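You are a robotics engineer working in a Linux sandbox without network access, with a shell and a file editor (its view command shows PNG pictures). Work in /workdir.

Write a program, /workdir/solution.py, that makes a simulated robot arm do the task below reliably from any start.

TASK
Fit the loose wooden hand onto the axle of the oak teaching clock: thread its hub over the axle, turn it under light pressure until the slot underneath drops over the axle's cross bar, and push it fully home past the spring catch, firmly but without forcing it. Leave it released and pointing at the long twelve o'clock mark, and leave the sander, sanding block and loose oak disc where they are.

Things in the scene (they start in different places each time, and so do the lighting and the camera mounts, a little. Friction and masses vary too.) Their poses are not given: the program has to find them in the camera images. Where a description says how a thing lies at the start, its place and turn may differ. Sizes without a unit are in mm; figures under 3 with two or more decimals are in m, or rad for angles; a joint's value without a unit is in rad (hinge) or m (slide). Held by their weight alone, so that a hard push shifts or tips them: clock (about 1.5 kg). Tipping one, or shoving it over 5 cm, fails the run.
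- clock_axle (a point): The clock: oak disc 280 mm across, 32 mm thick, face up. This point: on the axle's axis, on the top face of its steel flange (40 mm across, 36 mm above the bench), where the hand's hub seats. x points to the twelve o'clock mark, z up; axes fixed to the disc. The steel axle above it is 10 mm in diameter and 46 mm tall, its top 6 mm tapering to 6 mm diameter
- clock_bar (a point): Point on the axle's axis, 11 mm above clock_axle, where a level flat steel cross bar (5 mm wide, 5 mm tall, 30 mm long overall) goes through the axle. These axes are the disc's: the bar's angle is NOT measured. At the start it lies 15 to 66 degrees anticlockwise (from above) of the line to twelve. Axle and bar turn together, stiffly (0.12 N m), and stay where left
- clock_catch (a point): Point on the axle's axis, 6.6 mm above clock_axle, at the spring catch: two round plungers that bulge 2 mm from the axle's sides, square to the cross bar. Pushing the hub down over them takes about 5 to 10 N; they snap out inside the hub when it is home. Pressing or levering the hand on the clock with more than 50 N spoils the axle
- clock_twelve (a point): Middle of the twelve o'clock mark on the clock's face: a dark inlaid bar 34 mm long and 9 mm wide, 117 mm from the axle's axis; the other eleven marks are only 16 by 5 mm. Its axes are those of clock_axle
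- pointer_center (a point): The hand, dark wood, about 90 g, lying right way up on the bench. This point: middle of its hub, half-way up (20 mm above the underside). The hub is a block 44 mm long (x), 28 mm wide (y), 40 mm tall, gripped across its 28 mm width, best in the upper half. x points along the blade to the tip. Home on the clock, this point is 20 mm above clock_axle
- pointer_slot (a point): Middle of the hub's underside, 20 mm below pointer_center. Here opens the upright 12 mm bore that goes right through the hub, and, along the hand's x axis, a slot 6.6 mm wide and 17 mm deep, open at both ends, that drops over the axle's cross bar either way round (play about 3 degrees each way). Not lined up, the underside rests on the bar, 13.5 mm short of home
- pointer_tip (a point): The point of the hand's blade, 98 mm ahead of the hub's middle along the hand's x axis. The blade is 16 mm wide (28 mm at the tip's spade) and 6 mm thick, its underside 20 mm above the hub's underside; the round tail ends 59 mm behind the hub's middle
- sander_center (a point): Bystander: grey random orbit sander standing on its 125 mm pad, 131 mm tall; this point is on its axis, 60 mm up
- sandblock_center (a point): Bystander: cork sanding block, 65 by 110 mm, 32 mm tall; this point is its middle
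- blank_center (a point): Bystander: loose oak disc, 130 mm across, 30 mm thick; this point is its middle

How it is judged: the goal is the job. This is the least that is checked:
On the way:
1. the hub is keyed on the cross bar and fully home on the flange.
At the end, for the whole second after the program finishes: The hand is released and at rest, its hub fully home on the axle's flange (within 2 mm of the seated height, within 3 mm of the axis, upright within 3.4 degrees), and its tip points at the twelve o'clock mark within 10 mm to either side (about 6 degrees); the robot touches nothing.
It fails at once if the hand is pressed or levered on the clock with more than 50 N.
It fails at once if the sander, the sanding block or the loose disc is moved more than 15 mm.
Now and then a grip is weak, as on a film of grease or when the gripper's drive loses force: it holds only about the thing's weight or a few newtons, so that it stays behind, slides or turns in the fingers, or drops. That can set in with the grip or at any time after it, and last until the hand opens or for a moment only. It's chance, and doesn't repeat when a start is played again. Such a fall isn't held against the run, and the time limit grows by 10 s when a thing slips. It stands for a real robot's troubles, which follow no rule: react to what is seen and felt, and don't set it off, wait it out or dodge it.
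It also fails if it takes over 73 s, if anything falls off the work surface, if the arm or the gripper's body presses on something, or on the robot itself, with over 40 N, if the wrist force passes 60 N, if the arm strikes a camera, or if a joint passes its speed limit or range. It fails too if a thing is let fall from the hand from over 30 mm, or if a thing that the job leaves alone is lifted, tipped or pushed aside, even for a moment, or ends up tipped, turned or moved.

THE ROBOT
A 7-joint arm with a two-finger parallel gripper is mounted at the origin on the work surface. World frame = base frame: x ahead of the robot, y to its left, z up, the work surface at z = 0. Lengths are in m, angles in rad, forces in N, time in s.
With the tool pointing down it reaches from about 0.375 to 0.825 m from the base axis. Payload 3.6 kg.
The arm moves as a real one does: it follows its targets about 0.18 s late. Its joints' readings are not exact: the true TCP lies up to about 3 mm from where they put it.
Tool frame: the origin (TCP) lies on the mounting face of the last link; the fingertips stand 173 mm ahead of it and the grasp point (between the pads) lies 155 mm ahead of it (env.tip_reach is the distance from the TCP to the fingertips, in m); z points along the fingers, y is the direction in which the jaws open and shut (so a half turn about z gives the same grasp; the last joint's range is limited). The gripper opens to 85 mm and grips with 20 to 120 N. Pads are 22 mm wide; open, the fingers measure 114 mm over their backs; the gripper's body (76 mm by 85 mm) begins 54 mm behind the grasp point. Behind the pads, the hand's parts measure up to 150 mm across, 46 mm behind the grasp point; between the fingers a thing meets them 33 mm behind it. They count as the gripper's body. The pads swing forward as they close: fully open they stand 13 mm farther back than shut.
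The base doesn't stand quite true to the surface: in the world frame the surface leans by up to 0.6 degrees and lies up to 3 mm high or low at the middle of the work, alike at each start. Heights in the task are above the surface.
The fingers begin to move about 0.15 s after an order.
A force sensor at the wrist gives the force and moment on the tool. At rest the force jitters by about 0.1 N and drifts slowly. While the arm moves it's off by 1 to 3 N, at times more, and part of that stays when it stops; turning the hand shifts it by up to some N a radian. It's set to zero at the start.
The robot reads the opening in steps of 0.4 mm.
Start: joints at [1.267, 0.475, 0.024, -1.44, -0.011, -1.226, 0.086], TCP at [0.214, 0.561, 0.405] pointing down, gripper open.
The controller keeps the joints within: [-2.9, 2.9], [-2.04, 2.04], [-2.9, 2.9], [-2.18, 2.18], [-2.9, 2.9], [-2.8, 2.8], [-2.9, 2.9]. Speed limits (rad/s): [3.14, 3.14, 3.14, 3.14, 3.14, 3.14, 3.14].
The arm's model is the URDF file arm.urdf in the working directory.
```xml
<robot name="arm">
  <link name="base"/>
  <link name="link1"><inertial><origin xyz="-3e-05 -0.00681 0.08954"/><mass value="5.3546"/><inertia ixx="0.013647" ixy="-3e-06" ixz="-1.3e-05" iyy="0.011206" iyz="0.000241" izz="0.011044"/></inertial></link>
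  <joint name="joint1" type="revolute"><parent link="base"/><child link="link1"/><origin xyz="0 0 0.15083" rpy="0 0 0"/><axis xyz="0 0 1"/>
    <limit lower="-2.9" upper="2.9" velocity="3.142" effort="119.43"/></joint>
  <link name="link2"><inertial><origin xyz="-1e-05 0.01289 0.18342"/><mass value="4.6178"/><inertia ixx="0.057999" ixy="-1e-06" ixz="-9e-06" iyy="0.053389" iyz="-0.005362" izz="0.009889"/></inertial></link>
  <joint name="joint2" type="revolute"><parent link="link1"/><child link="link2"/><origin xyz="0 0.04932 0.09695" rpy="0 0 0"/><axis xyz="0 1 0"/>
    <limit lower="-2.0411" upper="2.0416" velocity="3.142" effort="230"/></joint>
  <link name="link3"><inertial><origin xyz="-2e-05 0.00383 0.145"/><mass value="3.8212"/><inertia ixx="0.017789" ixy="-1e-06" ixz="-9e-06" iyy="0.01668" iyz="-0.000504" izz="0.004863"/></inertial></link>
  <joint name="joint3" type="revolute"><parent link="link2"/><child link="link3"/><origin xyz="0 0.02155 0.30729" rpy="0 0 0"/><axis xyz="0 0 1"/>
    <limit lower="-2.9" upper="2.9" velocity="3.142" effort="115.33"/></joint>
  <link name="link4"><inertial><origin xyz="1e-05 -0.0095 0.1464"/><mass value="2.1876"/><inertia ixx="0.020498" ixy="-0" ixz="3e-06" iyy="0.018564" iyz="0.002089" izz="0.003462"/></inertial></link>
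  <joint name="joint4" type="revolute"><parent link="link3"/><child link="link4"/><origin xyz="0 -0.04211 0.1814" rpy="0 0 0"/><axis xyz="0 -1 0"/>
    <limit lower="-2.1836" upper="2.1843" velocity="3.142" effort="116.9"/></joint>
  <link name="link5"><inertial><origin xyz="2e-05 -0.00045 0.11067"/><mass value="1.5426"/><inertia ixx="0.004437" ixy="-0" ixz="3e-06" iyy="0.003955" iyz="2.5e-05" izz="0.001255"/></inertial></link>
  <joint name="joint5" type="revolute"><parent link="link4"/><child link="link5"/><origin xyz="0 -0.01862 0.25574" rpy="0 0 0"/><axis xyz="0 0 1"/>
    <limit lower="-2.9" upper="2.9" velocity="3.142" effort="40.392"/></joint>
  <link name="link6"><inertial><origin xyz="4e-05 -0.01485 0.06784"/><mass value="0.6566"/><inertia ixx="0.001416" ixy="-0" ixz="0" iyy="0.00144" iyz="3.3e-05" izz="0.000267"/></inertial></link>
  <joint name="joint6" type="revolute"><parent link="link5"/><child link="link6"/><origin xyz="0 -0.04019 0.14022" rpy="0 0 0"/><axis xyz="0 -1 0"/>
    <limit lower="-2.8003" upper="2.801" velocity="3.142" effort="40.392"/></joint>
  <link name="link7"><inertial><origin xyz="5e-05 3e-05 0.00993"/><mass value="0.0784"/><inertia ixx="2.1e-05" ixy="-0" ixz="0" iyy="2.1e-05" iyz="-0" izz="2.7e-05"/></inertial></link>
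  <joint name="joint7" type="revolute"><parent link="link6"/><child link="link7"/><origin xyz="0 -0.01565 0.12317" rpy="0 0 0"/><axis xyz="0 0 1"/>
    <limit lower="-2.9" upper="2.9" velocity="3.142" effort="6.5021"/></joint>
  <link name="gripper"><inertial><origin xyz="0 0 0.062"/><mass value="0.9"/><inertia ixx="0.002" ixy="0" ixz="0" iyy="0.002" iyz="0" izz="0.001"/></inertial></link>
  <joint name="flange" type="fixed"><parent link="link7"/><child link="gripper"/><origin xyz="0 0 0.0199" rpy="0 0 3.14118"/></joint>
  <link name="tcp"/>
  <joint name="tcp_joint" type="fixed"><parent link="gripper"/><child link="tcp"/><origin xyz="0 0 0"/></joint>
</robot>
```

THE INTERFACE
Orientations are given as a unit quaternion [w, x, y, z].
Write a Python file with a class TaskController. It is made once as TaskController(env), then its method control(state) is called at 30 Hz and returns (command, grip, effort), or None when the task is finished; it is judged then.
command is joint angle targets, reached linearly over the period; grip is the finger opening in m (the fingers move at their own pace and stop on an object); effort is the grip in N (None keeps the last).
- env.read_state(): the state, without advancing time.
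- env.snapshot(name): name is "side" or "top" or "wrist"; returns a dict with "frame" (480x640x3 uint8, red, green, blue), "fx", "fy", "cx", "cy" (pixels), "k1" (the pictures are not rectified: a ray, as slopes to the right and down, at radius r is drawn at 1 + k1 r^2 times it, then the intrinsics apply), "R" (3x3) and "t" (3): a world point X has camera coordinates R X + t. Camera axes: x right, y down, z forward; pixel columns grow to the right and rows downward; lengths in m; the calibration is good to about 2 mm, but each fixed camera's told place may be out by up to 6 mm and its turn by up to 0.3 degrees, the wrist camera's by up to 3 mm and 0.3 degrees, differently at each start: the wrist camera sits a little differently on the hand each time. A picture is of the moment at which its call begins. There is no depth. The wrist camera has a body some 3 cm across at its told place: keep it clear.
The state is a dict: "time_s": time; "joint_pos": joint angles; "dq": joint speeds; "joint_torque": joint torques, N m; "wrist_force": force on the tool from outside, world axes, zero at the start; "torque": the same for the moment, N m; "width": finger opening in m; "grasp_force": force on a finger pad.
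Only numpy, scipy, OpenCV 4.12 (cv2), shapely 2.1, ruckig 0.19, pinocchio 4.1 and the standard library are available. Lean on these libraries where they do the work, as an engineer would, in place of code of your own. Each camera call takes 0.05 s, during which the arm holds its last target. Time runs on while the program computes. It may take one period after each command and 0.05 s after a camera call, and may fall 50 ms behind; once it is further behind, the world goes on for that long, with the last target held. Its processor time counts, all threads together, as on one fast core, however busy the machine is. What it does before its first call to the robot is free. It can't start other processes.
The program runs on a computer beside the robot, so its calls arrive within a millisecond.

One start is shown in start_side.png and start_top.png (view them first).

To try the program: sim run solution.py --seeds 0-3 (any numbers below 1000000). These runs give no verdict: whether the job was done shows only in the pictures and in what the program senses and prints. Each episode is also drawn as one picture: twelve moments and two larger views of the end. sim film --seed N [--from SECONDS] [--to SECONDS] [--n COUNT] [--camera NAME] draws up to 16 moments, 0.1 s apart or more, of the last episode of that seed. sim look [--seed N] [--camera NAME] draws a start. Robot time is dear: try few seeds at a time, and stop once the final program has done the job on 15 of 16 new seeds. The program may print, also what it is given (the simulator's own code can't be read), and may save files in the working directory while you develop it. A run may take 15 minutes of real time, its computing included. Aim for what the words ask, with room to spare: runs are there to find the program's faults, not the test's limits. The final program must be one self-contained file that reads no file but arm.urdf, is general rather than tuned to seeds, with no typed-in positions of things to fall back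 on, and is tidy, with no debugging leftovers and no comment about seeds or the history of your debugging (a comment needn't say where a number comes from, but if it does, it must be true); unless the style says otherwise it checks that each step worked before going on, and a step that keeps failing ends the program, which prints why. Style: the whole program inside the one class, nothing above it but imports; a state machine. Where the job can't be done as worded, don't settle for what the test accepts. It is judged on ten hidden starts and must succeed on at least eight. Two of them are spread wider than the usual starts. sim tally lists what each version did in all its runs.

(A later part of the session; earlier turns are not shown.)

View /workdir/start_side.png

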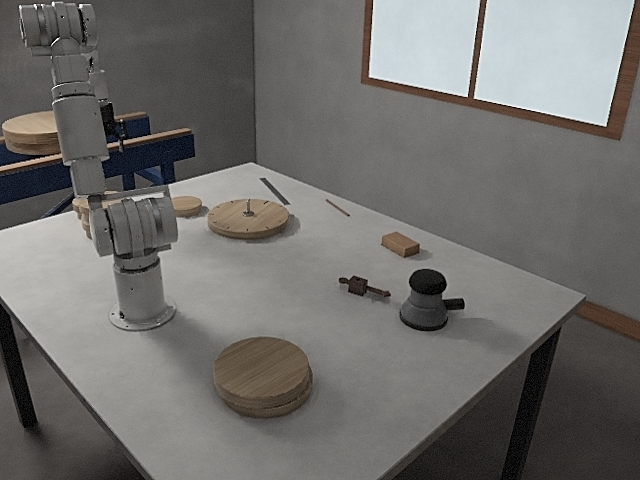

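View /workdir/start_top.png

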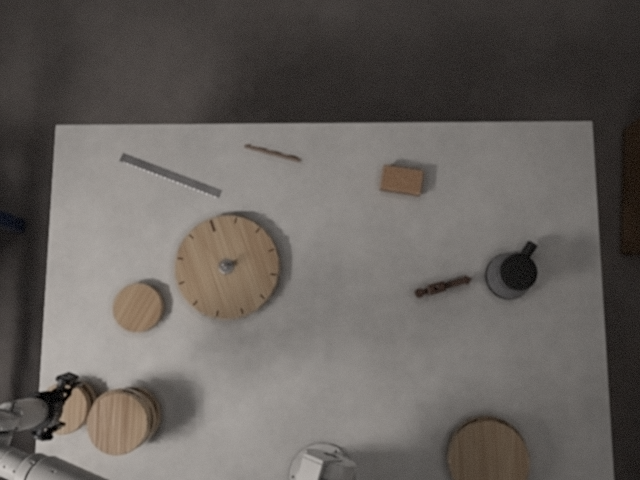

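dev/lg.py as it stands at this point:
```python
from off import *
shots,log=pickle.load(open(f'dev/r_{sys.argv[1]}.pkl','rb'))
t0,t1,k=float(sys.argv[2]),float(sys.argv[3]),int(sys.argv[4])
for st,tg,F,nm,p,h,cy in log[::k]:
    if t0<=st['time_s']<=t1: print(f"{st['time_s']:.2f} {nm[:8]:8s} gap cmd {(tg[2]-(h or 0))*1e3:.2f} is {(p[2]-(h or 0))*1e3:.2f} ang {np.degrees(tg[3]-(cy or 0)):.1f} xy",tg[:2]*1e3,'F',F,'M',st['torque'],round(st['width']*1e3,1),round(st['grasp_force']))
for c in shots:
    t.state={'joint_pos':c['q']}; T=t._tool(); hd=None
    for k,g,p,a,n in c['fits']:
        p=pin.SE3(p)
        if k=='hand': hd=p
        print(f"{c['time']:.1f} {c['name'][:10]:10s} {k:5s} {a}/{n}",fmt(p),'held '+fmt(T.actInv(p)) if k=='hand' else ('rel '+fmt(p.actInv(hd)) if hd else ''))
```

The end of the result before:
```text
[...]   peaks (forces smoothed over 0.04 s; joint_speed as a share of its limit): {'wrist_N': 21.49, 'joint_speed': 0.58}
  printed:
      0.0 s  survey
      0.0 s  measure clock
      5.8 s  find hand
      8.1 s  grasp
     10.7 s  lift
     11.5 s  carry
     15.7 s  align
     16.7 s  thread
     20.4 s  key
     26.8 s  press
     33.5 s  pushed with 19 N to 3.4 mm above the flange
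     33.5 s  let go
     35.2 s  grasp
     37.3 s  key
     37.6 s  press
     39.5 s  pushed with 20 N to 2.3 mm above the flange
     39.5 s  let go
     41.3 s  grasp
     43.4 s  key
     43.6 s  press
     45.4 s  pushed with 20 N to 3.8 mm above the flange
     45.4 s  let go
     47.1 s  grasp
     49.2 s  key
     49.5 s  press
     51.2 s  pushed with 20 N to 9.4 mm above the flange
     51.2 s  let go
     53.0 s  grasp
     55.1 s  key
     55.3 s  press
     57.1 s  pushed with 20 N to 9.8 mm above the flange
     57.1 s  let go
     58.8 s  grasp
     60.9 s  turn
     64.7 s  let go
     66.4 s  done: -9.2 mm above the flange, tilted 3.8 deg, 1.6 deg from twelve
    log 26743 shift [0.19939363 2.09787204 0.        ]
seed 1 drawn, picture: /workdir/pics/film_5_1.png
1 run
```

```bash
cd /workdir; python3 dev/lg.py 26743 16 36 4 | cut -c1-170 | head -215
```

View /workdir/pics/film_5_1.png

```text
16.06 align    gap cmd 60.00 is 60.57 ang 75.0 xy [542.28  38.06] F [ 0.1  -0.75 -1.23] M [-0.  0. -0.] 27.1 70
16.19 align    gap cmd 60.09 is 60.28 ang 75.0 xy [543.2   38.31] F [ 0.17 -0.69 -1.11] M [-0.   -0.01  0.01] 27.1 70
16.38 align    gap cmd 60.09 is 60.11 ang 75.0 xy [543.2   38.31] F [ 0.2  -0.66 -0.94] M [-0.02  0.01 -0.01] 27.1 70
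16.51 align    gap cmd 60.09 is 60.07 ang 75.0 xy [543.2   38.31] F [ 0.18 -0.72 -1.16] M [-0.02 -0.   -0.01] 27.1 70
16.64 align    gap cmd 60.09 is 60.07 ang 75.0 xy [543.2   38.31] F [ 0.32 -0.61 -1.03] M [0.   0.02 0.01] 27.1 70
16.82 thread   gap cmd 60.19 is 60.18 ang 75.0 xy [543.    38.23] F [ 0.18 -0.57 -1.05] M [ 0.    0.01 -0.01] 27.1 70
16.96 thread   gap cmd 58.52 is 60.18 ang 75.0 xy [543.    38.23] F [ 0.02 -0.03  0.03] M [-0.01  0.02  0.01] 27.1 70
17.09 thread   gap cmd 55.19 is 59.78 ang 75.0 xy [543.    38.23] F [-0.19 -0.04 -0.02] M [-0.03  0.04  0.01] 27.1 70
17.23 thread   gap cmd 51.86 is 57.89 ang 75.0 xy [543.    38.23] F [ 0.3   0.55 -0.45] M [-0.01 -0.    0.01] 27.1 70
17.36 thread   gap cmd 48.52 is 54.35 ang 75.0 xy [543.    38.23] F [ 0.39 -0.36 -0.86] M [-0.01  0.01 -0.01] 27.1 70
17.49 thread   gap cmd 47.20 is 50.70 ang 75.0 xy [543.    38.23] F [ 0.43 -0.12 -0.25] M [-0.01  0.01 -0.  ] 27.1 70
17.62 thread   gap cmd 46.13 is 48.31 ang 75.0 xy [543.    38.23] F [ 0.16  0.33 -0.19] M [-0.01  0.01  0.01] 27.1 70
17.76 thread   gap cmd 45.07 is 46.89 ang 75.0 xy [543.    38.23] F [ 0.25  0.55 -0.16] M [ 0.    0.01 -0.01] 27.1 70
17.89 thread   gap cmd 44.00 is 45.73 ang 75.0 xy [543.    38.23] F [0.59 0.56 0.2 ] M [ 0.01  0.01 -0.02] 27.1 70
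18.02 thread   gap cmd 42.93 is 44.62 ang 75.0 xy [543.    38.23] F [ 0.22  0.34 -0.11] M [-0.01  0.   -0.  ] 27.1 70
18.16 thread   gap cmd 41.87 is 43.53 ang 75.0 xy [543.    38.23] F [0.34 0.07 0.06] M [ 0.    0.   -0.02] 27.1 70
18.29 thread   gap cmd 40.80 is 42.45 ang 75.0 xy [543.    38.23] F [ 0.45 -0.02  0.06] M [ 0.01  0.02 -0.  ] 27.1 70
18.43 thread   gap cmd 39.73 is 41.37 ang 75.0 xy [543.    38.23] F [0.3  0.01 0.12] M [-0.01  0.02  0.01] 27.1 70
18.56 thread   gap cmd 38.67 is 40.30 ang 75.0 xy [543.    38.23] F [-0.04 -0.01  0.11] M [ 0. -0. -0.] 27.1 70
18.69 thread   gap cmd 37.50 is 39.24 ang 75.0 xy [543.    38.23] F [ 0.36 -0.12 -0.  ] M [0.01 0.   0.01] 27.1 70
18.82 thread   gap cmd 35.50 is 38.13 ang 75.0 xy [543.    38.23] F [ 0.37 -0.    0.04] M [-0.01  0.01 -0.01] 27.1 70
18.96 thread   gap cmd 33.50 is 36.46 ang 75.0 xy [543.    38.23] F [ 0.33 -0.13  0.06] M [-0.01  0.02 -0.  ] 27.1 70
19.09 thread   gap cmd 31.50 is 34.53 ang 75.0 xy [543.    38.23] F [ 0.2  -0.22 -0.23] M [-0.01  0.   -0.  ] 27.1 70
19.23 thread   gap cmd 29.50 is 32.54 ang 75.0 xy [543.    38.23] F [ 0.24 -0.24 -0.02] M [-0.    0.01 -0.01] 27.1 70
19.36 thread   gap cmd 27.50 is 30.55 ang 75.0 xy [543.    38.23] F [ 0.57 -0.1  -0.28] M [-0.   -0.    0.01] 27.1 70
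19.49 thread   gap cmd 25.50 is 28.56 ang 75.0 xy [543.    38.23] F [ 0.45 -0.22 -0.05] M [-0.01  0.02 -0.01] 27.1 70
19.62 thread   gap cmd 23.50 is 26.56 ang 75.0 xy [543.    38.23] F [ 0.11 -0.12 -0.07] M [-0.    0.01  0.01] 27.1 70
19.76 thread   gap cmd 21.50 is 24.56 ang 75.0 xy [543.    38.23] F [ 0.11 -0.17  0.02] M [-0.02  0.01 -0.  ] 27.1 70
19.89 thread   gap cmd 19.50 is 22.56 ang 75.0 xy [543.    38.23] F [ 0.3  -0.05 -0.18] M [-0.    0.    0.02] 27.1 70
20.02 thread   gap cmd 17.50 is 20.56 ang 75.0 xy [543.    38.23] F [ 0.11  0.01 -0.23] M [-0.01  0.   -0.01] 27.1 70
20.16 thread   gap cmd 16.50 is 18.56 ang 75.0 xy [543.    38.23] F [-0.05  0.36  0.05] M [ 0.  0. -0.] 27.1 70
20.29 thread   gap cmd 16.50 is 17.05 ang 75.0 xy [543.    38.23] F [ 0.23  0.26 -0.25] M [-0.01  0.   -0.02] 27.1 70
20.43 key      gap cmd 16.45 is 16.69 ang 75.0 xy [543.    38.23] F [ 0.35  0.2  -0.4 ] M [-0.01  0.   -0.01] 27.1 70
20.61 key      gap cmd 16.05 is 16.55 ang 75.0 xy [543.    38.23] F [ 0.26 -0.04 -0.3 ] M [-0.01 -0.01 -0.02] 27.1 70
20.74 key      gap cmd 15.65 is 16.25 ang 75.0 xy [543.    38.23] F [ 0.23 -0.11 -0.09] M [-0.   -0.   -0.02] 27.1 70
20.88 key      gap cmd 15.25 is 15.86 ang 75.0 xy [543.    38.23] F [ 0.08 -0.32 -0.15] M [-0.01  0.01 -0.  ] 27.1 70
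21.01 key      gap cmd 14.85 is 15.46 ang 75.0 xy [543.    38.23] F [ 0.26 -0.   -0.11] M [0.   0.01 0.  ] 27.1 70
21.14 key      gap cmd 14.45 is 15.06 ang 75.0 xy [543.    38.23] F [ 0.24 -0.15 -0.19] M [-0.01 -0.01 -0.  ] 27.1 70
21.27 key      gap cmd 14.05 is 14.66 ang 75.0 xy [543.    38.23] F [ 0.4  -0.05 -0.26] M [-0.02  0.01  0.  ] 27.1 70
21.41 key      gap cmd 13.65 is 14.26 ang 75.0 xy [543.    38.23] F [ 0.31 -0.13 -0.09] M [-0.    0.01  0.01] 27.1 70
21.54 key      gap cmd 13.25 is 13.86 ang 75.0 xy [543.    38.23] F [ 0.24  0.08 -0.08] M [-0.02  0.02 -0.  ] 27.1 70
21.68 key      gap cmd 12.85 is 13.46 ang 75.0 xy [543.    38.23] F [0.32 0.06 0.1 ] M [-0.01  0.01  0.01] 27.1 70
21.81 key      gap cmd 12.45 is 13.33 ang 75.0 xy [543.    38.23] F [-0.01  0.2   2.87] M [-0.03  0.15  0.  ] 27.1 71
21.94 key      gap cmd 13.31 is 13.27 ang 73.4 xy [543.    38.22] F [-0.96  0.08  5.59] M [-0.03  0.32  0.  ] 27.1 71
22.07 key      gap cmd 13.31 is 13.28 ang 71.8 xy [543.    38.21] F [ 0.16 -0.31  5.32] M [-0.15  0.07  0.  ] 27.1 71
22.21 key      gap cmd 13.31 is 13.29 ang 70.2 xy [543.    38.21] F [ 0.78 -0.11  4.88] M [-0.12 -0.03 -0.  ] 27.1 71
22.34 key      gap cmd 13.31 is 13.29 ang 68.6 xy [543.   38.2] F [ 0.71 -0.36  5.26] M [-0.12 -0.01  0.02] 27.1 71
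22.48 key      gap cmd 13.32 is 13.29 ang 67.0 xy [543.    38.19] F [ 0.82 -0.41  5.29] M [-0.11 -0.    0.  ] 27.1 71
22.61 key      gap cmd 13.32 is 13.29 ang 65.4 xy [543.01  38.18] F [ 0.6  -0.13  5.41] M [-0.12 -0.    0.02] 27.1 71
22.74 key      gap cmd 13.33 is 13.29 ang 63.8 xy [543.01  38.17] F [ 0.44 -0.66  5.14] M [-0.13  0.02 -0.01] 27.1 71
22.88 key      gap cmd 13.33 is 13.29 ang 62.2 xy [543.01  38.16] F [ 0.73 -0.13  5.21] M [-0.13 -0.04  0.01] 27.1 71
23.01 key      gap cmd 13.35 is 13.25 ang 60.6 xy [543.    38.15] F [ 0.75 -0.11  6.38] M [-0.13 -0.04  0.  ] 27.1 71
23.14 key      gap cmd 13.36 is 13.24 ang 59.0 xy [543.    38.14] F [ 0.35 -0.17  5.81] M [-0.15 -0.01  0.01] 27.1 71
23.27 key      gap cmd 13.38 is 13.24 ang 57.4 xy [543.    38.13] F [ 0.57 -0.23  6.26] M [-0.16 -0.01  0.02] 27.1 71
23.41 key      gap cmd 13.40 is 13.24 ang 55.8 xy [543.    38.12] F [ 0.18 -0.41  6.41] M [-0.12  0.   -0.  ] 27.1 71
23.54 key      gap cmd 13.42 is 13.24 ang 54.2 xy [543.    38.11] F [ 0.5  -0.24  5.96] M [-0.15  0.01  0.01] 27.1 71
23.68 key      gap cmd 13.44 is 13.24 ang 52.6 xy [543.   38.1] F [ 0.22 -0.44  6.15] M [-0.14  0.01  0.03] 27.1 71
23.81 key      gap cmd 13.45 is 13.23 ang 51.0 xy [543.    38.09] F [ 0.42 -0.86  6.  ] M [-0.14  0.01  0.02] 27.1 71
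23.94 key      gap cmd 13.47 is 13.23 ang 49.4 xy [543.    38.08] F [ 0.51 -0.31  5.9 ] M [-0.14  0.02  0.03] 27.1 71
24.07 key      gap cmd 13.48 is 13.23 ang 47.8 xy [542.99  38.07] F [ 0.35 -0.15  5.73] M [-0.16  0.02  0.04] 27.1 71
24.21 key      gap cmd 13.50 is 13.23 ang 46.2 xy [542.99  38.06] F [ 0.27 -0.35  6.08] M [-0.15 -0.04 -0.01] 27.1 71
24.34 key      gap cmd 13.51 is 13.22 ang 44.6 xy [542.99  38.05] F [ 0.83 -1.14  5.7 ] M [-0.17 -0.03  0.03] 27.1 71
24.48 key      gap cmd 13.52 is 13.21 ang 43.0 xy [542.98  38.05] F [ 0.66 -0.43  5.24] M [-0.18 -0.02  0.  ] 27.1 71
24.61 key      gap cmd 13.52 is 13.20 ang 41.4 xy [542.98  38.04] F [ 0.71 -0.39  4.94] M [-0.15 -0.03  0.01] 27.1 71
24.74 key      gap cmd 13.51 is 13.19 ang 39.8 xy [542.98  38.03] F [0.73 0.02 4.56] M [-0.13 -0.05  0.01] 27.1 71
24.88 key      gap cmd 13.51 is 13.19 ang 38.2 xy [542.97  38.02] F [ 0.51 -0.46  4.55] M [-0.13 -0.02  0.02] 27.1 71
25.01 key      gap cmd 13.49 is 13.18 ang 36.6 xy [542.97  38.01] F [ 0.86 -0.7   3.88] M [-0.13 -0.03  0.  ] 27.1 71
25.14 key      gap cmd 13.47 is 13.16 ang 35.0 xy [542.96  38.  ] F [ 0.91 -0.74  3.91] M [-0.18 -0.01  0.01] 27.1 71
25.27 key      gap cmd 13.45 is 13.12 ang 33.4 xy [542.96  37.99] F [ 0.48 -0.48  2.74] M [-0.13  0.    0.02] 27.1 71
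25.41 key      gap cmd 13.29 is 13.06 ang 33.0 xy [542.96  37.99] F [ 0.18 -0.1   0.69] M [ 0.04  0.03 -0.  ] 27.1 70
25.54 key      gap cmd 13.08 is 12.98 ang 33.0 xy [542.96  37.99] F [ 0.19 -0.1  -0.39] M [-0.01  0.   -0.  ] 27.1 70
25.68 key      gap cmd 12.86 is 12.97 ang 33.0 xy [542.96  37.99] F [ 0.27 -0.11 -0.23] M [-0.01  0.01 -0.01] 27.1 70
25.81 key      gap cmd 12.64 is 12.97 ang 33.0 xy [542.96  37.99] F [ 0.24  0.04 -0.14] M [-0.01 -0.    0.02] 27.1 70
25.94 key      gap cmd 12.43 is 12.98 ang 33.0 xy [542.96  37.99] F [ 0.34  0.09 -0.12] M [-0.02  0.    0.01] 27.1 70
26.07 key      gap cmd 12.21 is 12.97 ang 33.0 xy [542.96  37.99] F [ 0.47 -0.12 -0.12] M [-0.03  0.01 -0.01] 27.1 70
26.21 key      gap cmd 12.00 is 12.90 ang 33.0 xy [542.96  37.99] F [ 0.41 -0.09 -0.28] M [-0.02  0.02 -0.  ] 27.1 70
26.34 key      gap cmd 11.78 is 12.82 ang 33.0 xy [542.96  37.99] F [ 0.44 -0.05 -0.32] M [-0. -0. -0.] 27.1 70
26.48 key      gap cmd 11.56 is 12.49 ang 33.0 xy [542.96  37.99] F [ 0.24  0.   -0.39] M [-0.01  0.02  0.  ] 27.1 70
26.61 key      gap cmd 11.45 is 12.00 ang 33.0 xy [542.96  37.99] F [ 0.16 -0.09 -0.44] M [0.   0.01 0.01] 27.1 70
26.74 key      gap cmd 11.45 is 11.63 ang 33.0 xy [542.96  37.99] F [ 0.04 -0.27  0.  ] M [-0.01  0.02 -0.  ] 27.1 70
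26.93 press    gap cmd 10.90 is 11.20 ang 33.0 xy [542.96  37.99] F [ 0.14 -0.22  0.14] M [-0.   -0.01 -0.01] 27.1 70
27.06 press    gap cmd 10.58 is 11.03 ang 33.0 xy [542.96  37.99] F [ 0.07  0.   -0.01] M [-0.    0.05 -0.01] 27.1 70
27.19 press    gap cmd 10.26 is 10.77 ang 33.0 xy [542.96  37.99] F [-0.12 -0.1  -0.05] M [ 0.02  0.09 -0.01] 27.1 70
27.32 press    gap cmd 9.94 is 10.40 ang 33.0 xy [542.96  37.99] F [ 0.13 -0.24 -0.2 ] M [-0.03  0.02 -0.  ] 27.1 70
27.46 press    gap cmd 9.62 is 10.09 ang 33.0 xy [542.96  37.99] F [ 0.04 -0.1  -0.3 ] M [0.01 0.01 0.  ] 27.1 70
27.59 press    gap cmd 9.29 is 9.77 ang 33.0 xy [542.96  37.99] F [ 0.12 -0.17 -0.23] M [-0.01 -0.01  0.01] 27.1 70
27.73 press    gap cmd 8.97 is 9.45 ang 33.0 xy [542.96  37.99] F [ 0.09 -0.1  -0.11] M [ 0.01  0.05 -0.  ] 27.1 70
27.86 press    gap cmd 8.65 is 9.13 ang 33.0 xy [542.96  37.99] F [-0.17  0.09  0.27] M [ 0.    0.05 -0.01] 27.1 70
27.99 press    gap cmd 8.34 is 8.82 ang 33.0 xy [542.96  37.99] F [-0.14  0.18  0.34] M [ 0.02  0.07 -0.01] 27.1 70
28.12 press    gap cmd 8.03 is 8.53 ang 33.0 xy [542.96  37.99] F [0.08 0.05 0.54] M [-0.02  0.09 -0.01] 27.1 70
28.26 press    gap cmd 7.72 is 8.28 ang 33.0 xy [542.96  37.99] F [ 0.08 -0.11  0.95] M [-0.03  0.05 -0.  ] 27.1 70
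28.39 press    gap cmd 7.42 is 8.03 ang 33.0 xy [542.96  37.99] F [ 0.16 -0.26  1.74] M [ 0.01  0.07 -0.  ] 27.1 70
28.52 press    gap cmd 7.14 is 7.75 ang 33.0 xy [542.96  37.99] F [-0.15  0.83  2.78] M [ 0.31  0.17 -0.01] 27.1 71
28.66 press    gap cmd 6.86 is 7.41 ang 33.0 xy [542.96  37.99] F [-0.71  1.42  3.  ] M [ 0.38  0.26 -0.  ] 27.1 71
28.79 press    gap cmd 6.59 is 7.02 ang 33.0 xy [542.95  38.  ] F [-0.79  1.57  2.69] M [ 0.35  0.23 -0.  ] 27.1 71
28.93 press    gap cmd 6.31 is 6.69 ang 33.0 xy [542.95  38.01] F [-1.11  1.61  2.82] M [0.35 0.28 0.01] 27.1 71
29.06 press    gap cmd 6.03 is 6.41 ang 33.0 xy [542.94  38.03] F [-1.05  1.58  2.23] M [ 0.28  0.35 -0.01] 27.1 71
29.19 press    gap cmd 5.74 is 6.06 ang 33.0 xy [542.93  38.04] F [-1.19  1.54  1.83] M [ 0.25  0.3  -0.03] 27.1 71
29.32 press    gap cmd 5.45 is 5.80 ang 33.0 xy [542.91  38.05] F [-1.61  1.16  1.92] M [ 0.23  0.37 -0.01] 27.1 71
29.46 press    gap cmd 5.17 is 5.56 ang 33.0 xy [542.89  38.07] F [-1.73  1.27  2.35] M [ 0.25  0.41 -0.02] 27.1 71
29.59 press    gap cmd 4.88 is 5.23 ang 33.0 xy [542.88  38.08] F [-1.41  1.32  1.5 ] M [ 0.25  0.4  -0.03] 27.1 71
29.73 press    gap cmd 4.59 is 4.99 ang 33.0 xy [542.86  38.1 ] F [-1.68  1.4   1.7 ] M [ 0.25  0.4  -0.03] 27.1 71
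29.86 press    gap cmd 4.30 is 4.67 ang 33.0 xy [542.83  38.11] F [-1.77  1.34  1.66] M [ 0.27  0.43 -0.02] 27.1 71
29.99 press    gap cmd 4.00 is 4.42 ang 33.0 xy [542.81  38.13] F [-1.75  1.31  1.16] M [ 0.25  0.42 -0.02] 27.1 71
30.12 press    gap cmd 3.70 is 4.10 ang 33.0 xy [542.79  38.15] F [-1.89  1.36  1.21] M [ 0.29  0.4  -0.  ] 27.1 71
30.26 press    gap cmd 3.39 is 3.82 ang 33.0 xy [542.76  38.17] F [-1.93  1.34  1.24] M [ 0.25  0.42 -0.02] 27.1 71
30.39 press    gap cmd 3.09 is 3.52 ang 33.0 xy [542.74  38.19] F [-1.79  1.54  0.78] M [0.25 0.36 0.  ] 27.1 71
30.52 press    gap cmd 2.77 is 3.17 ang 33.0 xy [542.72  38.2 ] F [-1.34  1.43  0.14] M [ 0.23  0.35 -0.01] 27.1 71
30.66 press    gap cmd 2.46 is 2.90 ang 33.0 xy [542.71  38.21] F [-1.38  1.44 -0.15] M [ 0.25  0.32 -0.01] 27.1 70
30.79 press    gap cmd 2.13 is 2.54 ang 33.0 xy [542.69  38.23] F [-1.5   1.44 -0.5 ] M [0.25 0.33 0.01] 27.1 70
30.93 press    gap cmd 1.80 is 2.23 ang 33.0 xy [542.68  38.24] F [-1.36  1.35 -0.58] M [0.25 0.37 0.01] 27.1 70
31.06 press    gap cmd 1.47 is 1.88 ang 33.0 xy [542.67  38.26] F [-1.55  1.38 -0.94] M [0.27 0.39 0.01] 27.1 70
31.19 press    gap cmd 1.13 is 1.53 ang 33.0 xy [542.65  38.27] F [-1.68  1.14 -1.31] M [0.18 0.39 0.01] 27.1 70
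31.32 press    gap cmd 0.79 is 1.27 ang 33.0 xy [542.63  38.28] F [-1.69  0.71 -1.07] M [0.14 0.34 0.01] 27.1 70
31.46 press    gap cmd 0.46 is 1.02 ang 33.0 xy [542.63  38.28] F [-1.44  0.51 -0.57] M [ 0.12  0.29 -0.01] 27.1 70
31.59 press    gap cmd 0.13 is 0.75 ang 33.0 xy [542.63  38.28] F [-1.04  0.45 -0.53] M [ 0.12  0.21 -0.01] 27.1 70
31.73 press    gap cmd -0.20 is 0.44 ang 33.0 xy [542.63  38.28] F [-1.02  0.3  -0.16] M [ 0.1   0.17 -0.02] 27.1 70
31.86 press    gap cmd -0.52 is 0.11 ang 33.0 xy [542.63  38.28] F [-0.86  0.25  0.08] M [ 0.08  0.11 -0.01] 27.1 70
31.99 press    gap cmd -0.83 is -0.21 ang 33.0 xy [542.63  38.28] F [-0.62  0.35  0.59] M [ 0.05  0.12 -0.01] 27.1 70
32.12 press    gap cmd -1.12 is -0.30 ang 33.0 xy [542.63  38.28] F [-1.01  0.57  3.56] M [ 0.09  0.31 -0.01] 27.1 71
32.26 press    gap cmd -1.34 is -0.37 ang 33.0 xy [542.62  38.28] F [-1.82  0.83  7.07] M [ 0.15  0.49 -0.02] 27.1 71
32.39 press    gap cmd -1.53 is -0.41 ang 33.0 xy [542.59  38.3 ] F [-2.35  1.02  9.41] M [ 0.17  0.64 -0.02] 27.1 72
32.52 press    gap cmd -1.68 is -0.44 ang 33.0 xy [542.54  38.32] F [-2.74  0.79 11.07] M [ 0.07  0.73 -0.02] 27.1 72
32.66 press    gap cmd -1.81 is -0.47 ang 33.0 xy [542.48  38.33] F [-3.03  0.41 12.38] M [ 0.02  0.78 -0.03] 27.1 72
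32.79 press    gap cmd -1.92 is -0.48 ang 33.0 xy [542.41  38.33] F [-3.29  0.36 13.55] M [0.   0.83 0.  ] 27.1 72
32.92 press    gap cmd -2.01 is -0.50 ang 33.0 xy [542.34  38.34] F [-3.33  0.28 14.7 ] M [-0.02  0.87 -0.02] 27.1 72
33.06 press    gap cmd -2.08 is -0.52 ang 33.0 xy [542.26  38.35] F [-3.5   0.23 15.76] M [-0.01  0.89 -0.03] 27.1 72
33.19 press    gap cmd -2.14 is -0.53 ang 33.0 xy [542.18  38.35] F [-3.65  0.39 16.79] M [ 0.    0.94 -0.02] 27.1 73
33.33 press    gap cmd -2.18 is -0.55 ang 33.0 xy [542.09  38.36] F [-3.68  0.39 17.9 ] M [ 0.02  0.97 -0.01] 27.1 73
33.46 press    gap cmd -2.21 is -0.56 ang 33.0 xy [542.    38.37] F [-3.75  0.4  18.79] M [ 0.02  0.98 -0.03] 27.1 73
33.64 let go   gap cmd 1.82 is 3.45 ang 33.3 xy [541.98  38.37] F [-3.82  0.4  20.  ] M [ 0.02  0.98 -0.03] 27.1 73
33.77 let go   gap cmd 1.82 is 2.43 ang 33.3 xy [541.98  38.37] F [-0.92 -0.08  5.45] M [-0.01 -0.01  0.01] 32.9 0
33.91 let go   gap cmd 1.82 is 1.80 ang 33.3 xy [541.98  38.37] F [-0.2  -0.03  1.13] M [-0. -0.  0.] 49.8 0
34.04 let go   gap cmd 1.82 is 1.73 ang 33.3 xy [541.98  38.37] F [-0.03 -0.15  0.67] M [0.01 0.01 0.01] 49.8 0
34.17 let go   gap cmd 1.87 is 1.72 ang 33.3 xy [541.98  38.37] F [ 0.   -0.12  0.7 ] M [ 0.01 -0.   -0.01] 49.8 0
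34.31 let go   gap cmd 7.92 is 1.73 ang 33.3 xy [541.98  38.37] F [-0.08 -0.17  0.77] M [ 0.   -0.01 -0.01] 49.8 0
34.44 let go   gap cmd 26.28 is 2.26 ang 33.3 xy [541.98  38.37] F [ 0.06 -0.06 -0.05] M [-0.01  0.01 -0.01] 49.8 0
34.58 let go   gap cmd 43.12 is 14.59 ang 33.3 xy [541.98  38.37] F [ 0.05 -0.24  0.71] M [-0.01  0.01  0.  ] 49.8 0
34.71 let go   gap cmd 46.82 is 32.88 ang 33.3 xy [541.98  38.37] F [-0.18 -0.94  1.08] M [-0.02 -0.   -0.  ] 49.8 0
34.84 let go   gap cmd 46.82 is 43.06 ang 33.3 xy [541.98  38.37] F [-0.25 -0.72  0.96] M [ 0.   -0.01  0.  ] 49.8 0
34.98 let go   gap cmd 46.82 is 45.72 ang 33.3 xy [541.98  38.37] F [ 0.15 -0.45  1.04] M [-0.    0.02  0.01] 49.8 0
35.11 let go   gap cmd 46.82 is 46.35 ang 33.3 xy [541.98  38.37] F [ 0.06 -0.22  0.93] M [0.02 0.01 0.  ] 49.8 0
35.24 grasp    gap cmd 42.65 is 42.46 ang 33.0 xy [541.98  38.37] F [-0.06 -0.08  0.91] M [-0.01 -0.01 -0.  ] 49.8 0
35.42 grasp    gap cmd 36.58 is 42.58 ang 33.0 xy [542.11  38.33] F [ 0.01 -0.02  0.92] M [-0.02  0.    0.  ] 49.8 0
35.56 grasp    gap cmd 17.68 is 42.18 ang 33.2 xy [542.52  38.21] F [ 0.3  -0.23  1.67] M [-0.01  0.03 -0.02] 49.8 0
35.69 grasp    gap cmd 1.68 is 29.55 ang 33.3 xy [542.88  38.1 ] F [ 0.8  -0.56  2.32] M [-0.   -0.01  0.01] 49.8 0
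35.83 grasp    gap cmd -0.97 is 11.58 ang 33.3 xy [542.93  38.09] F [0.54 0.1  0.42] M [-0.   -0.01  0.01] 49.8 0
35.96 grasp    gap cmd -0.97 is 2.43 ang 33.3 xy [542.93  38.09] F [-0.26  0.03  1.24] M [-0.    0.01 -0.  ] 49.8 0
2.5 measure cl clock 258/266 [540.94  37.75  34.44] [ 0.1   0.48 23.47] 
3.9 measure cl clock 196/226 [540.35  37.91  34.35] [ 0.09  0.52 23.47] 
5.8 measure cl clock 183/215 [542.32  40.14  34.4 ] [ 0.19  0.35 23.48] 
8.1 find hand  hand  201/213 [ 520.46 -254.82   -1.77] [  -0.48   -0.74 -122.95] held [   9.26   13.18 -171.69] [-0.49 -0.76  2.03]
9.7 grasp      hand  183/189 [ 520.2  -254.31   -1.83] [   0.07    0.19 -122.91] held [  0.01  -1.   -30.43] [0.04 0.17 0.06]
10.7 grasp      hand  134/137 [ 521.86 -255.19   -1.78] [   0.62    0.19 -123.  ] held [ -0.02   0.01 -30.26] [ 0.45  0.17 -0.02]
11.5 lift       hand  134/137 [ 519.83 -254.53    8.84] [   0.06    0.09 -122.96] held [ -0.05  -0.16 -30.43] [0.17 0.12 0.02]
16.2 align      hand  130/138 [541.66  37.78  94.61] [ 0.87  0.17 98.44] held [ -0.03   0.43 -30.4 ] [ 0.88  0.17 -0.02]
16.2 align      clock 154/205 [542.44  38.05  34.34] [ 0.13  0.52 23.47] rel [-1.37  0.21 60.27] [ 0.33  0.16 74.96]
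16.7 align      hand  132/138 [542.78  38.13  94.45] [ 0.74  0.22 98.45] held [ -0.08   0.39 -30.36] [ 0.74  0.22 -0.03]
16.7 align      clock 153/205 [542.44  38.04  34.28] [ 0.08  0.52 23.47] rel [-0.19  0.03 60.18] [ 0.22  0.16 74.98]
20.4 thread     hand  133/138 [542.66  38.19  50.94] [ 0.6   0.18 98.42] held [ -0.02   0.34 -30.34] [ 0.59  0.18 -0.04]
20.4 thread     clock 107/124 [542.3   38.15  34.25] [ 0.11  0.47 23.48] rel [ 0.21 -0.08 16.69] [ 0.11  0.17 74.94]
26.8 key        hand  126/138 [542.54  38.18  45.57] [ 0.38  0.32 56.58] held [ -0.28   0.07 -30.55] [0.36 0.31 0.11]
26.8 key        clock 82/108 [542.36  38.13  34.26] [ 0.14  0.46 23.49] rel [ 0.09  0.01 11.31] [ 0.01  0.01 33.09]
33.5 press      hand  125/139 [542.73  38.05  33.7 ] [ 0.21  0.31 56.6 ] held [ -0.34   0.04 -30.55] [0.3  0.36 0.12]
33.5 press      clock 61/93 [542.72  38.6   30.24] [-1.39 -0.32 23.14] rel [-0.19 -0.59  3.45] [ 1.54 -0.18 33.47]
35.2 let go     hand  212/225 [542.62  38.18  33.93] [ 0.6   0.17 56.84] held [  0.29  -0.83 -73.43] [0.58 0.15 0.38]
35.2 let go     clock 132/167 [542.4   38.07  34.35] [ 0.13  0.43 23.5 ] rel [ 0.25  0.02 -0.42] [ 0.26 -0.12 33.35]
36.3 grasp      hand  169/191 [542.45  38.09  34.12] [ 0.58  0.91 56.9 ] held [ -0.57   0.31 -30.05] [0.6  0.92 0.02]
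37.3 grasp      hand  121/139 [542.42  37.87  33.63] [ 0.44  0.87 56.92] held [ -0.4    0.21 -30.48] [0.41 0.86 0.09]
37.3 grasp      clock 60/87 [542.61  38.55  31.63] [-0.86  0.02 23.18] rel [-0.44 -0.58  1.99] [ 1.14  0.38 33.75]
37.6 key        hand  127/139 [542.49  37.91  33.68] [ 0.31  0.85 56.9 ] held [ -0.34   0.18 -30.43] [0.28 0.84 0.07]
37.6 key        clock 60/87 [542.56  38.55  31.73] [-0.8  -0.02 23.21] rel [-0.32 -0.59  1.94] [ 0.98  0.43 33.7 ]
39.5 press      hand  126/139 [542.48  37.98  33.61] [ 0.42  0.76 56.9 ] held [ -0.3    0.25 -30.37] [0.45 0.79 0.06]
39.5 press      clock 60/87 [542.63  38.53  31.33] [-0.96 -0.06 23.19] rel [-0.35 -0.49  2.27] [ 1.25  0.27 33.71]
41.3 let go     hand  214/225 [542.69  38.12  33.92] [ 0.47  0.2  56.56] held [  0.24  -0.63 -72.97] [ 0.44  0.18 -0.27]
41.3 let go     clock 129/164 [542.39  38.09  34.37] [ 0.1   0.45 23.5 ] rel [ 0.29 -0.1  -0.45] [ 0.14 -0.13 33.06]
42.3 grasp      hand  172/191 [542.55  38.06  34.15] [ 0.48  0.87 56.61] held [ -0.55   0.2  -30.01] [0.48 0.89 0.03]
43.4 grasp      hand  125/139 [542.68  38.01  33.7 ] [ 0.36  0.81 56.68] held [ -0.63   0.15 -30.4 ] [0.38 0.83 0.09]
43.4 grasp      clock 61/92 [542.69  38.53  30.35] [-1.34 -0.3  23.17] rel [-0.2  -0.55  3.34] [ 1.65  0.32 33.52]
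43.6 key        hand  127/139 [542.69  38.02  33.71] [ 0.34  0.79 56.67] held [ -0.61   0.15 -30.39] [0.37 0.81 0.09]
43.6 key        clock 62/93 [542.72  38.54  30.1 ] [-1.44 -0.34 23.15] rel [-0.21 -0.56  3.59] [ 1.73  0.27 33.54]
45.4 press      hand  124/139 [542.76  38.21  33.73] [ 0.46  0.65 56.63] held [ -0.44   0.23 -30.21] [0.51 0.69 0.05]
45.4 press      clock 62/93 [542.73  38.55  29.97] [-1.47 -0.4  23.16] rel [-0.08 -0.42  3.75] [ 1.91  0.17 33.49]
47.1 let go     hand  209/225 [542.87  38.2   33.85] [ 0.42  0.31 56.27] held [  0.32  -0.6  -73.02] [ 0.4   0.3  -0.29]
47.1 let go     clock 128/166 [542.38  38.08  34.35] [ 0.1   0.45 23.51] rel [ 0.5  -0.09 -0.49] [ 0.1  -0.01 32.76]
48.2 grasp      hand  168/191 [542.65  38.27  34.11] [ 0.65  0.83 56.27] held [ -0.39   0.47 -29.99] [ 0.67  0.83 -0.04]
49.2 grasp      hand  127/139 [542.74  38.08  33.68] [ 0.45  0.76 56.32] held [ -0.24   0.25 -30.36] [0.45 0.73 0.06]
49.2 grasp      clock 63/93 [542.76  38.61  29.61] [-1.62 -0.5  23.12] rel [-0.19 -0.59  4.06] [ 2.08  0.29 33.23]
49.5 key        hand  124/139 [542.72  37.98  33.65] [ 0.36  0.89 56.33] held [ -0.33   0.22 -30.39] [0.36 0.87 0.06]
49.5 key        clock 51/93 [543.14  37.19  24.51] [-1.64 -3.95 24.05] rel [0.57 0.63 9.14] [ 3.87  3.35 32.47]
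51.2 press      hand  126/139 [542.76  38.1   33.59] [ 0.45  0.67 56.32] held [ -0.21   0.26 -30.32] [0.49 0.69 0.07]
51.2 press      clock 51/93 [543.13  37.16  24.19] [-1.74 -4.05 24.05] rel [0.71 0.73 9.4 ] [ 4.09  3.17 32.45]
53.0 let go     hand  206/225 [542.97  38.21  33.9 ] [ 0.43  0.21 55.92] held [ -0.19  -1.18 -73.19] [ 0.4   0.2  -0.39]
53.0 let go     clock 131/167 [542.38  38.08  34.33] [ 0.14  0.43 23.49] rel [ 0.59 -0.12 -0.43] [ 0.08 -0.08 32.43]
54.0 grasp      hand  171/191 [542.76  38.2   34.11] [ 0.57  0.86 55.96] held [ -0.38   0.43 -30.02] [0.57 0.88 0.04]
55.1 grasp      hand  126/139 [542.8   38.14  33.76] [ 0.54  0.71 55.99] held [ -0.35   0.23 -30.31] [0.53 0.71 0.09]
55.1 grasp      clock 50/93 [543.15  37.58  24.48] [-2.01 -3.51 23.77] rel [0.48 0.33 9.29] [ 4.12  2.6  32.39]
55.3 key        hand  127/139 [542.85  38.26  33.84] [ 0.56  0.61 55.96] held [ -0.23   0.26 -30.23] [0.55 0.61 0.06]
55.3 key        clock 51/93 [543.21  37.63  24.17] [-2.23 -3.43 23.71] rel [0.5  0.34 9.68] [ 4.27  2.31 32.41]
57.1 press      hand  125/139 [542.81  38.16  33.66] [ 0.53  0.67 55.96] held [ -0.36   0.27 -30.26] [0.55 0.69 0.07]
57.1 press      clock 48/93 [543.18  37.58  23.9 ] [-2.29 -3.56 23.74] rel [0.5  0.29 9.76] [ 4.37  2.45 32.39]
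58.8 let go     hand  207/225 [543.09  38.21  33.92] [ 0.4   0.17 55.71] held [  0.18  -0.65 -72.99] [ 0.37  0.16 -0.19]
58.8 let go     clock 127/163 [542.4   38.07  34.32] [ 0.15  0.43 23.49] rel [ 0.69 -0.15 -0.39] [ 0.04 -0.11 32.22]
59.9 grasp      hand  171/191 [542.86  38.18  34.18] [ 0.53  0.89 55.73] held [ -0.61   0.2  -29.97] [ 0.54  0.9  -0.02]
60.9 grasp      hand  126/139 [543.03  38.2   33.76] [ 0.38  0.71 55.83] held [ -0.58   0.15 -30.34] [0.4  0.73 0.08]
60.9 grasp      clock 59/81 [541.71  37.66  40.9 ] [ 2.8   1.69 23.95] rel [ 1.63 -0.38 -7.09] [-2.89  0.76 31.88]
64.7 turn       hand  125/139 [542.74  38.44  33.94] [ 0.6   0.58 24.31] held [ -0.39   0.22 -30.13] [0.61 0.55 0.07]
64.7 turn       clock 41/56 [539.82  37.99  42.61] [ 3.28 -1.16 24.78] rel [ 2.66 -1.31 -8.66] [-2.7   1.71 -0.56]
66.4 let go     hand  198/221 [542.85  38.46  34.07] [ 0.55  0.39 25.92] held [  0.5   -0.04 -77.4 ] [0.56 0.36 1.95]
66.4 let go     clock 65/117 [541.1   36.91  43.3 ] [ 4.29  0.01 24.27] rel [ 2.24 -0.01 -9.25] [-3.73  0.5   1.62]
```

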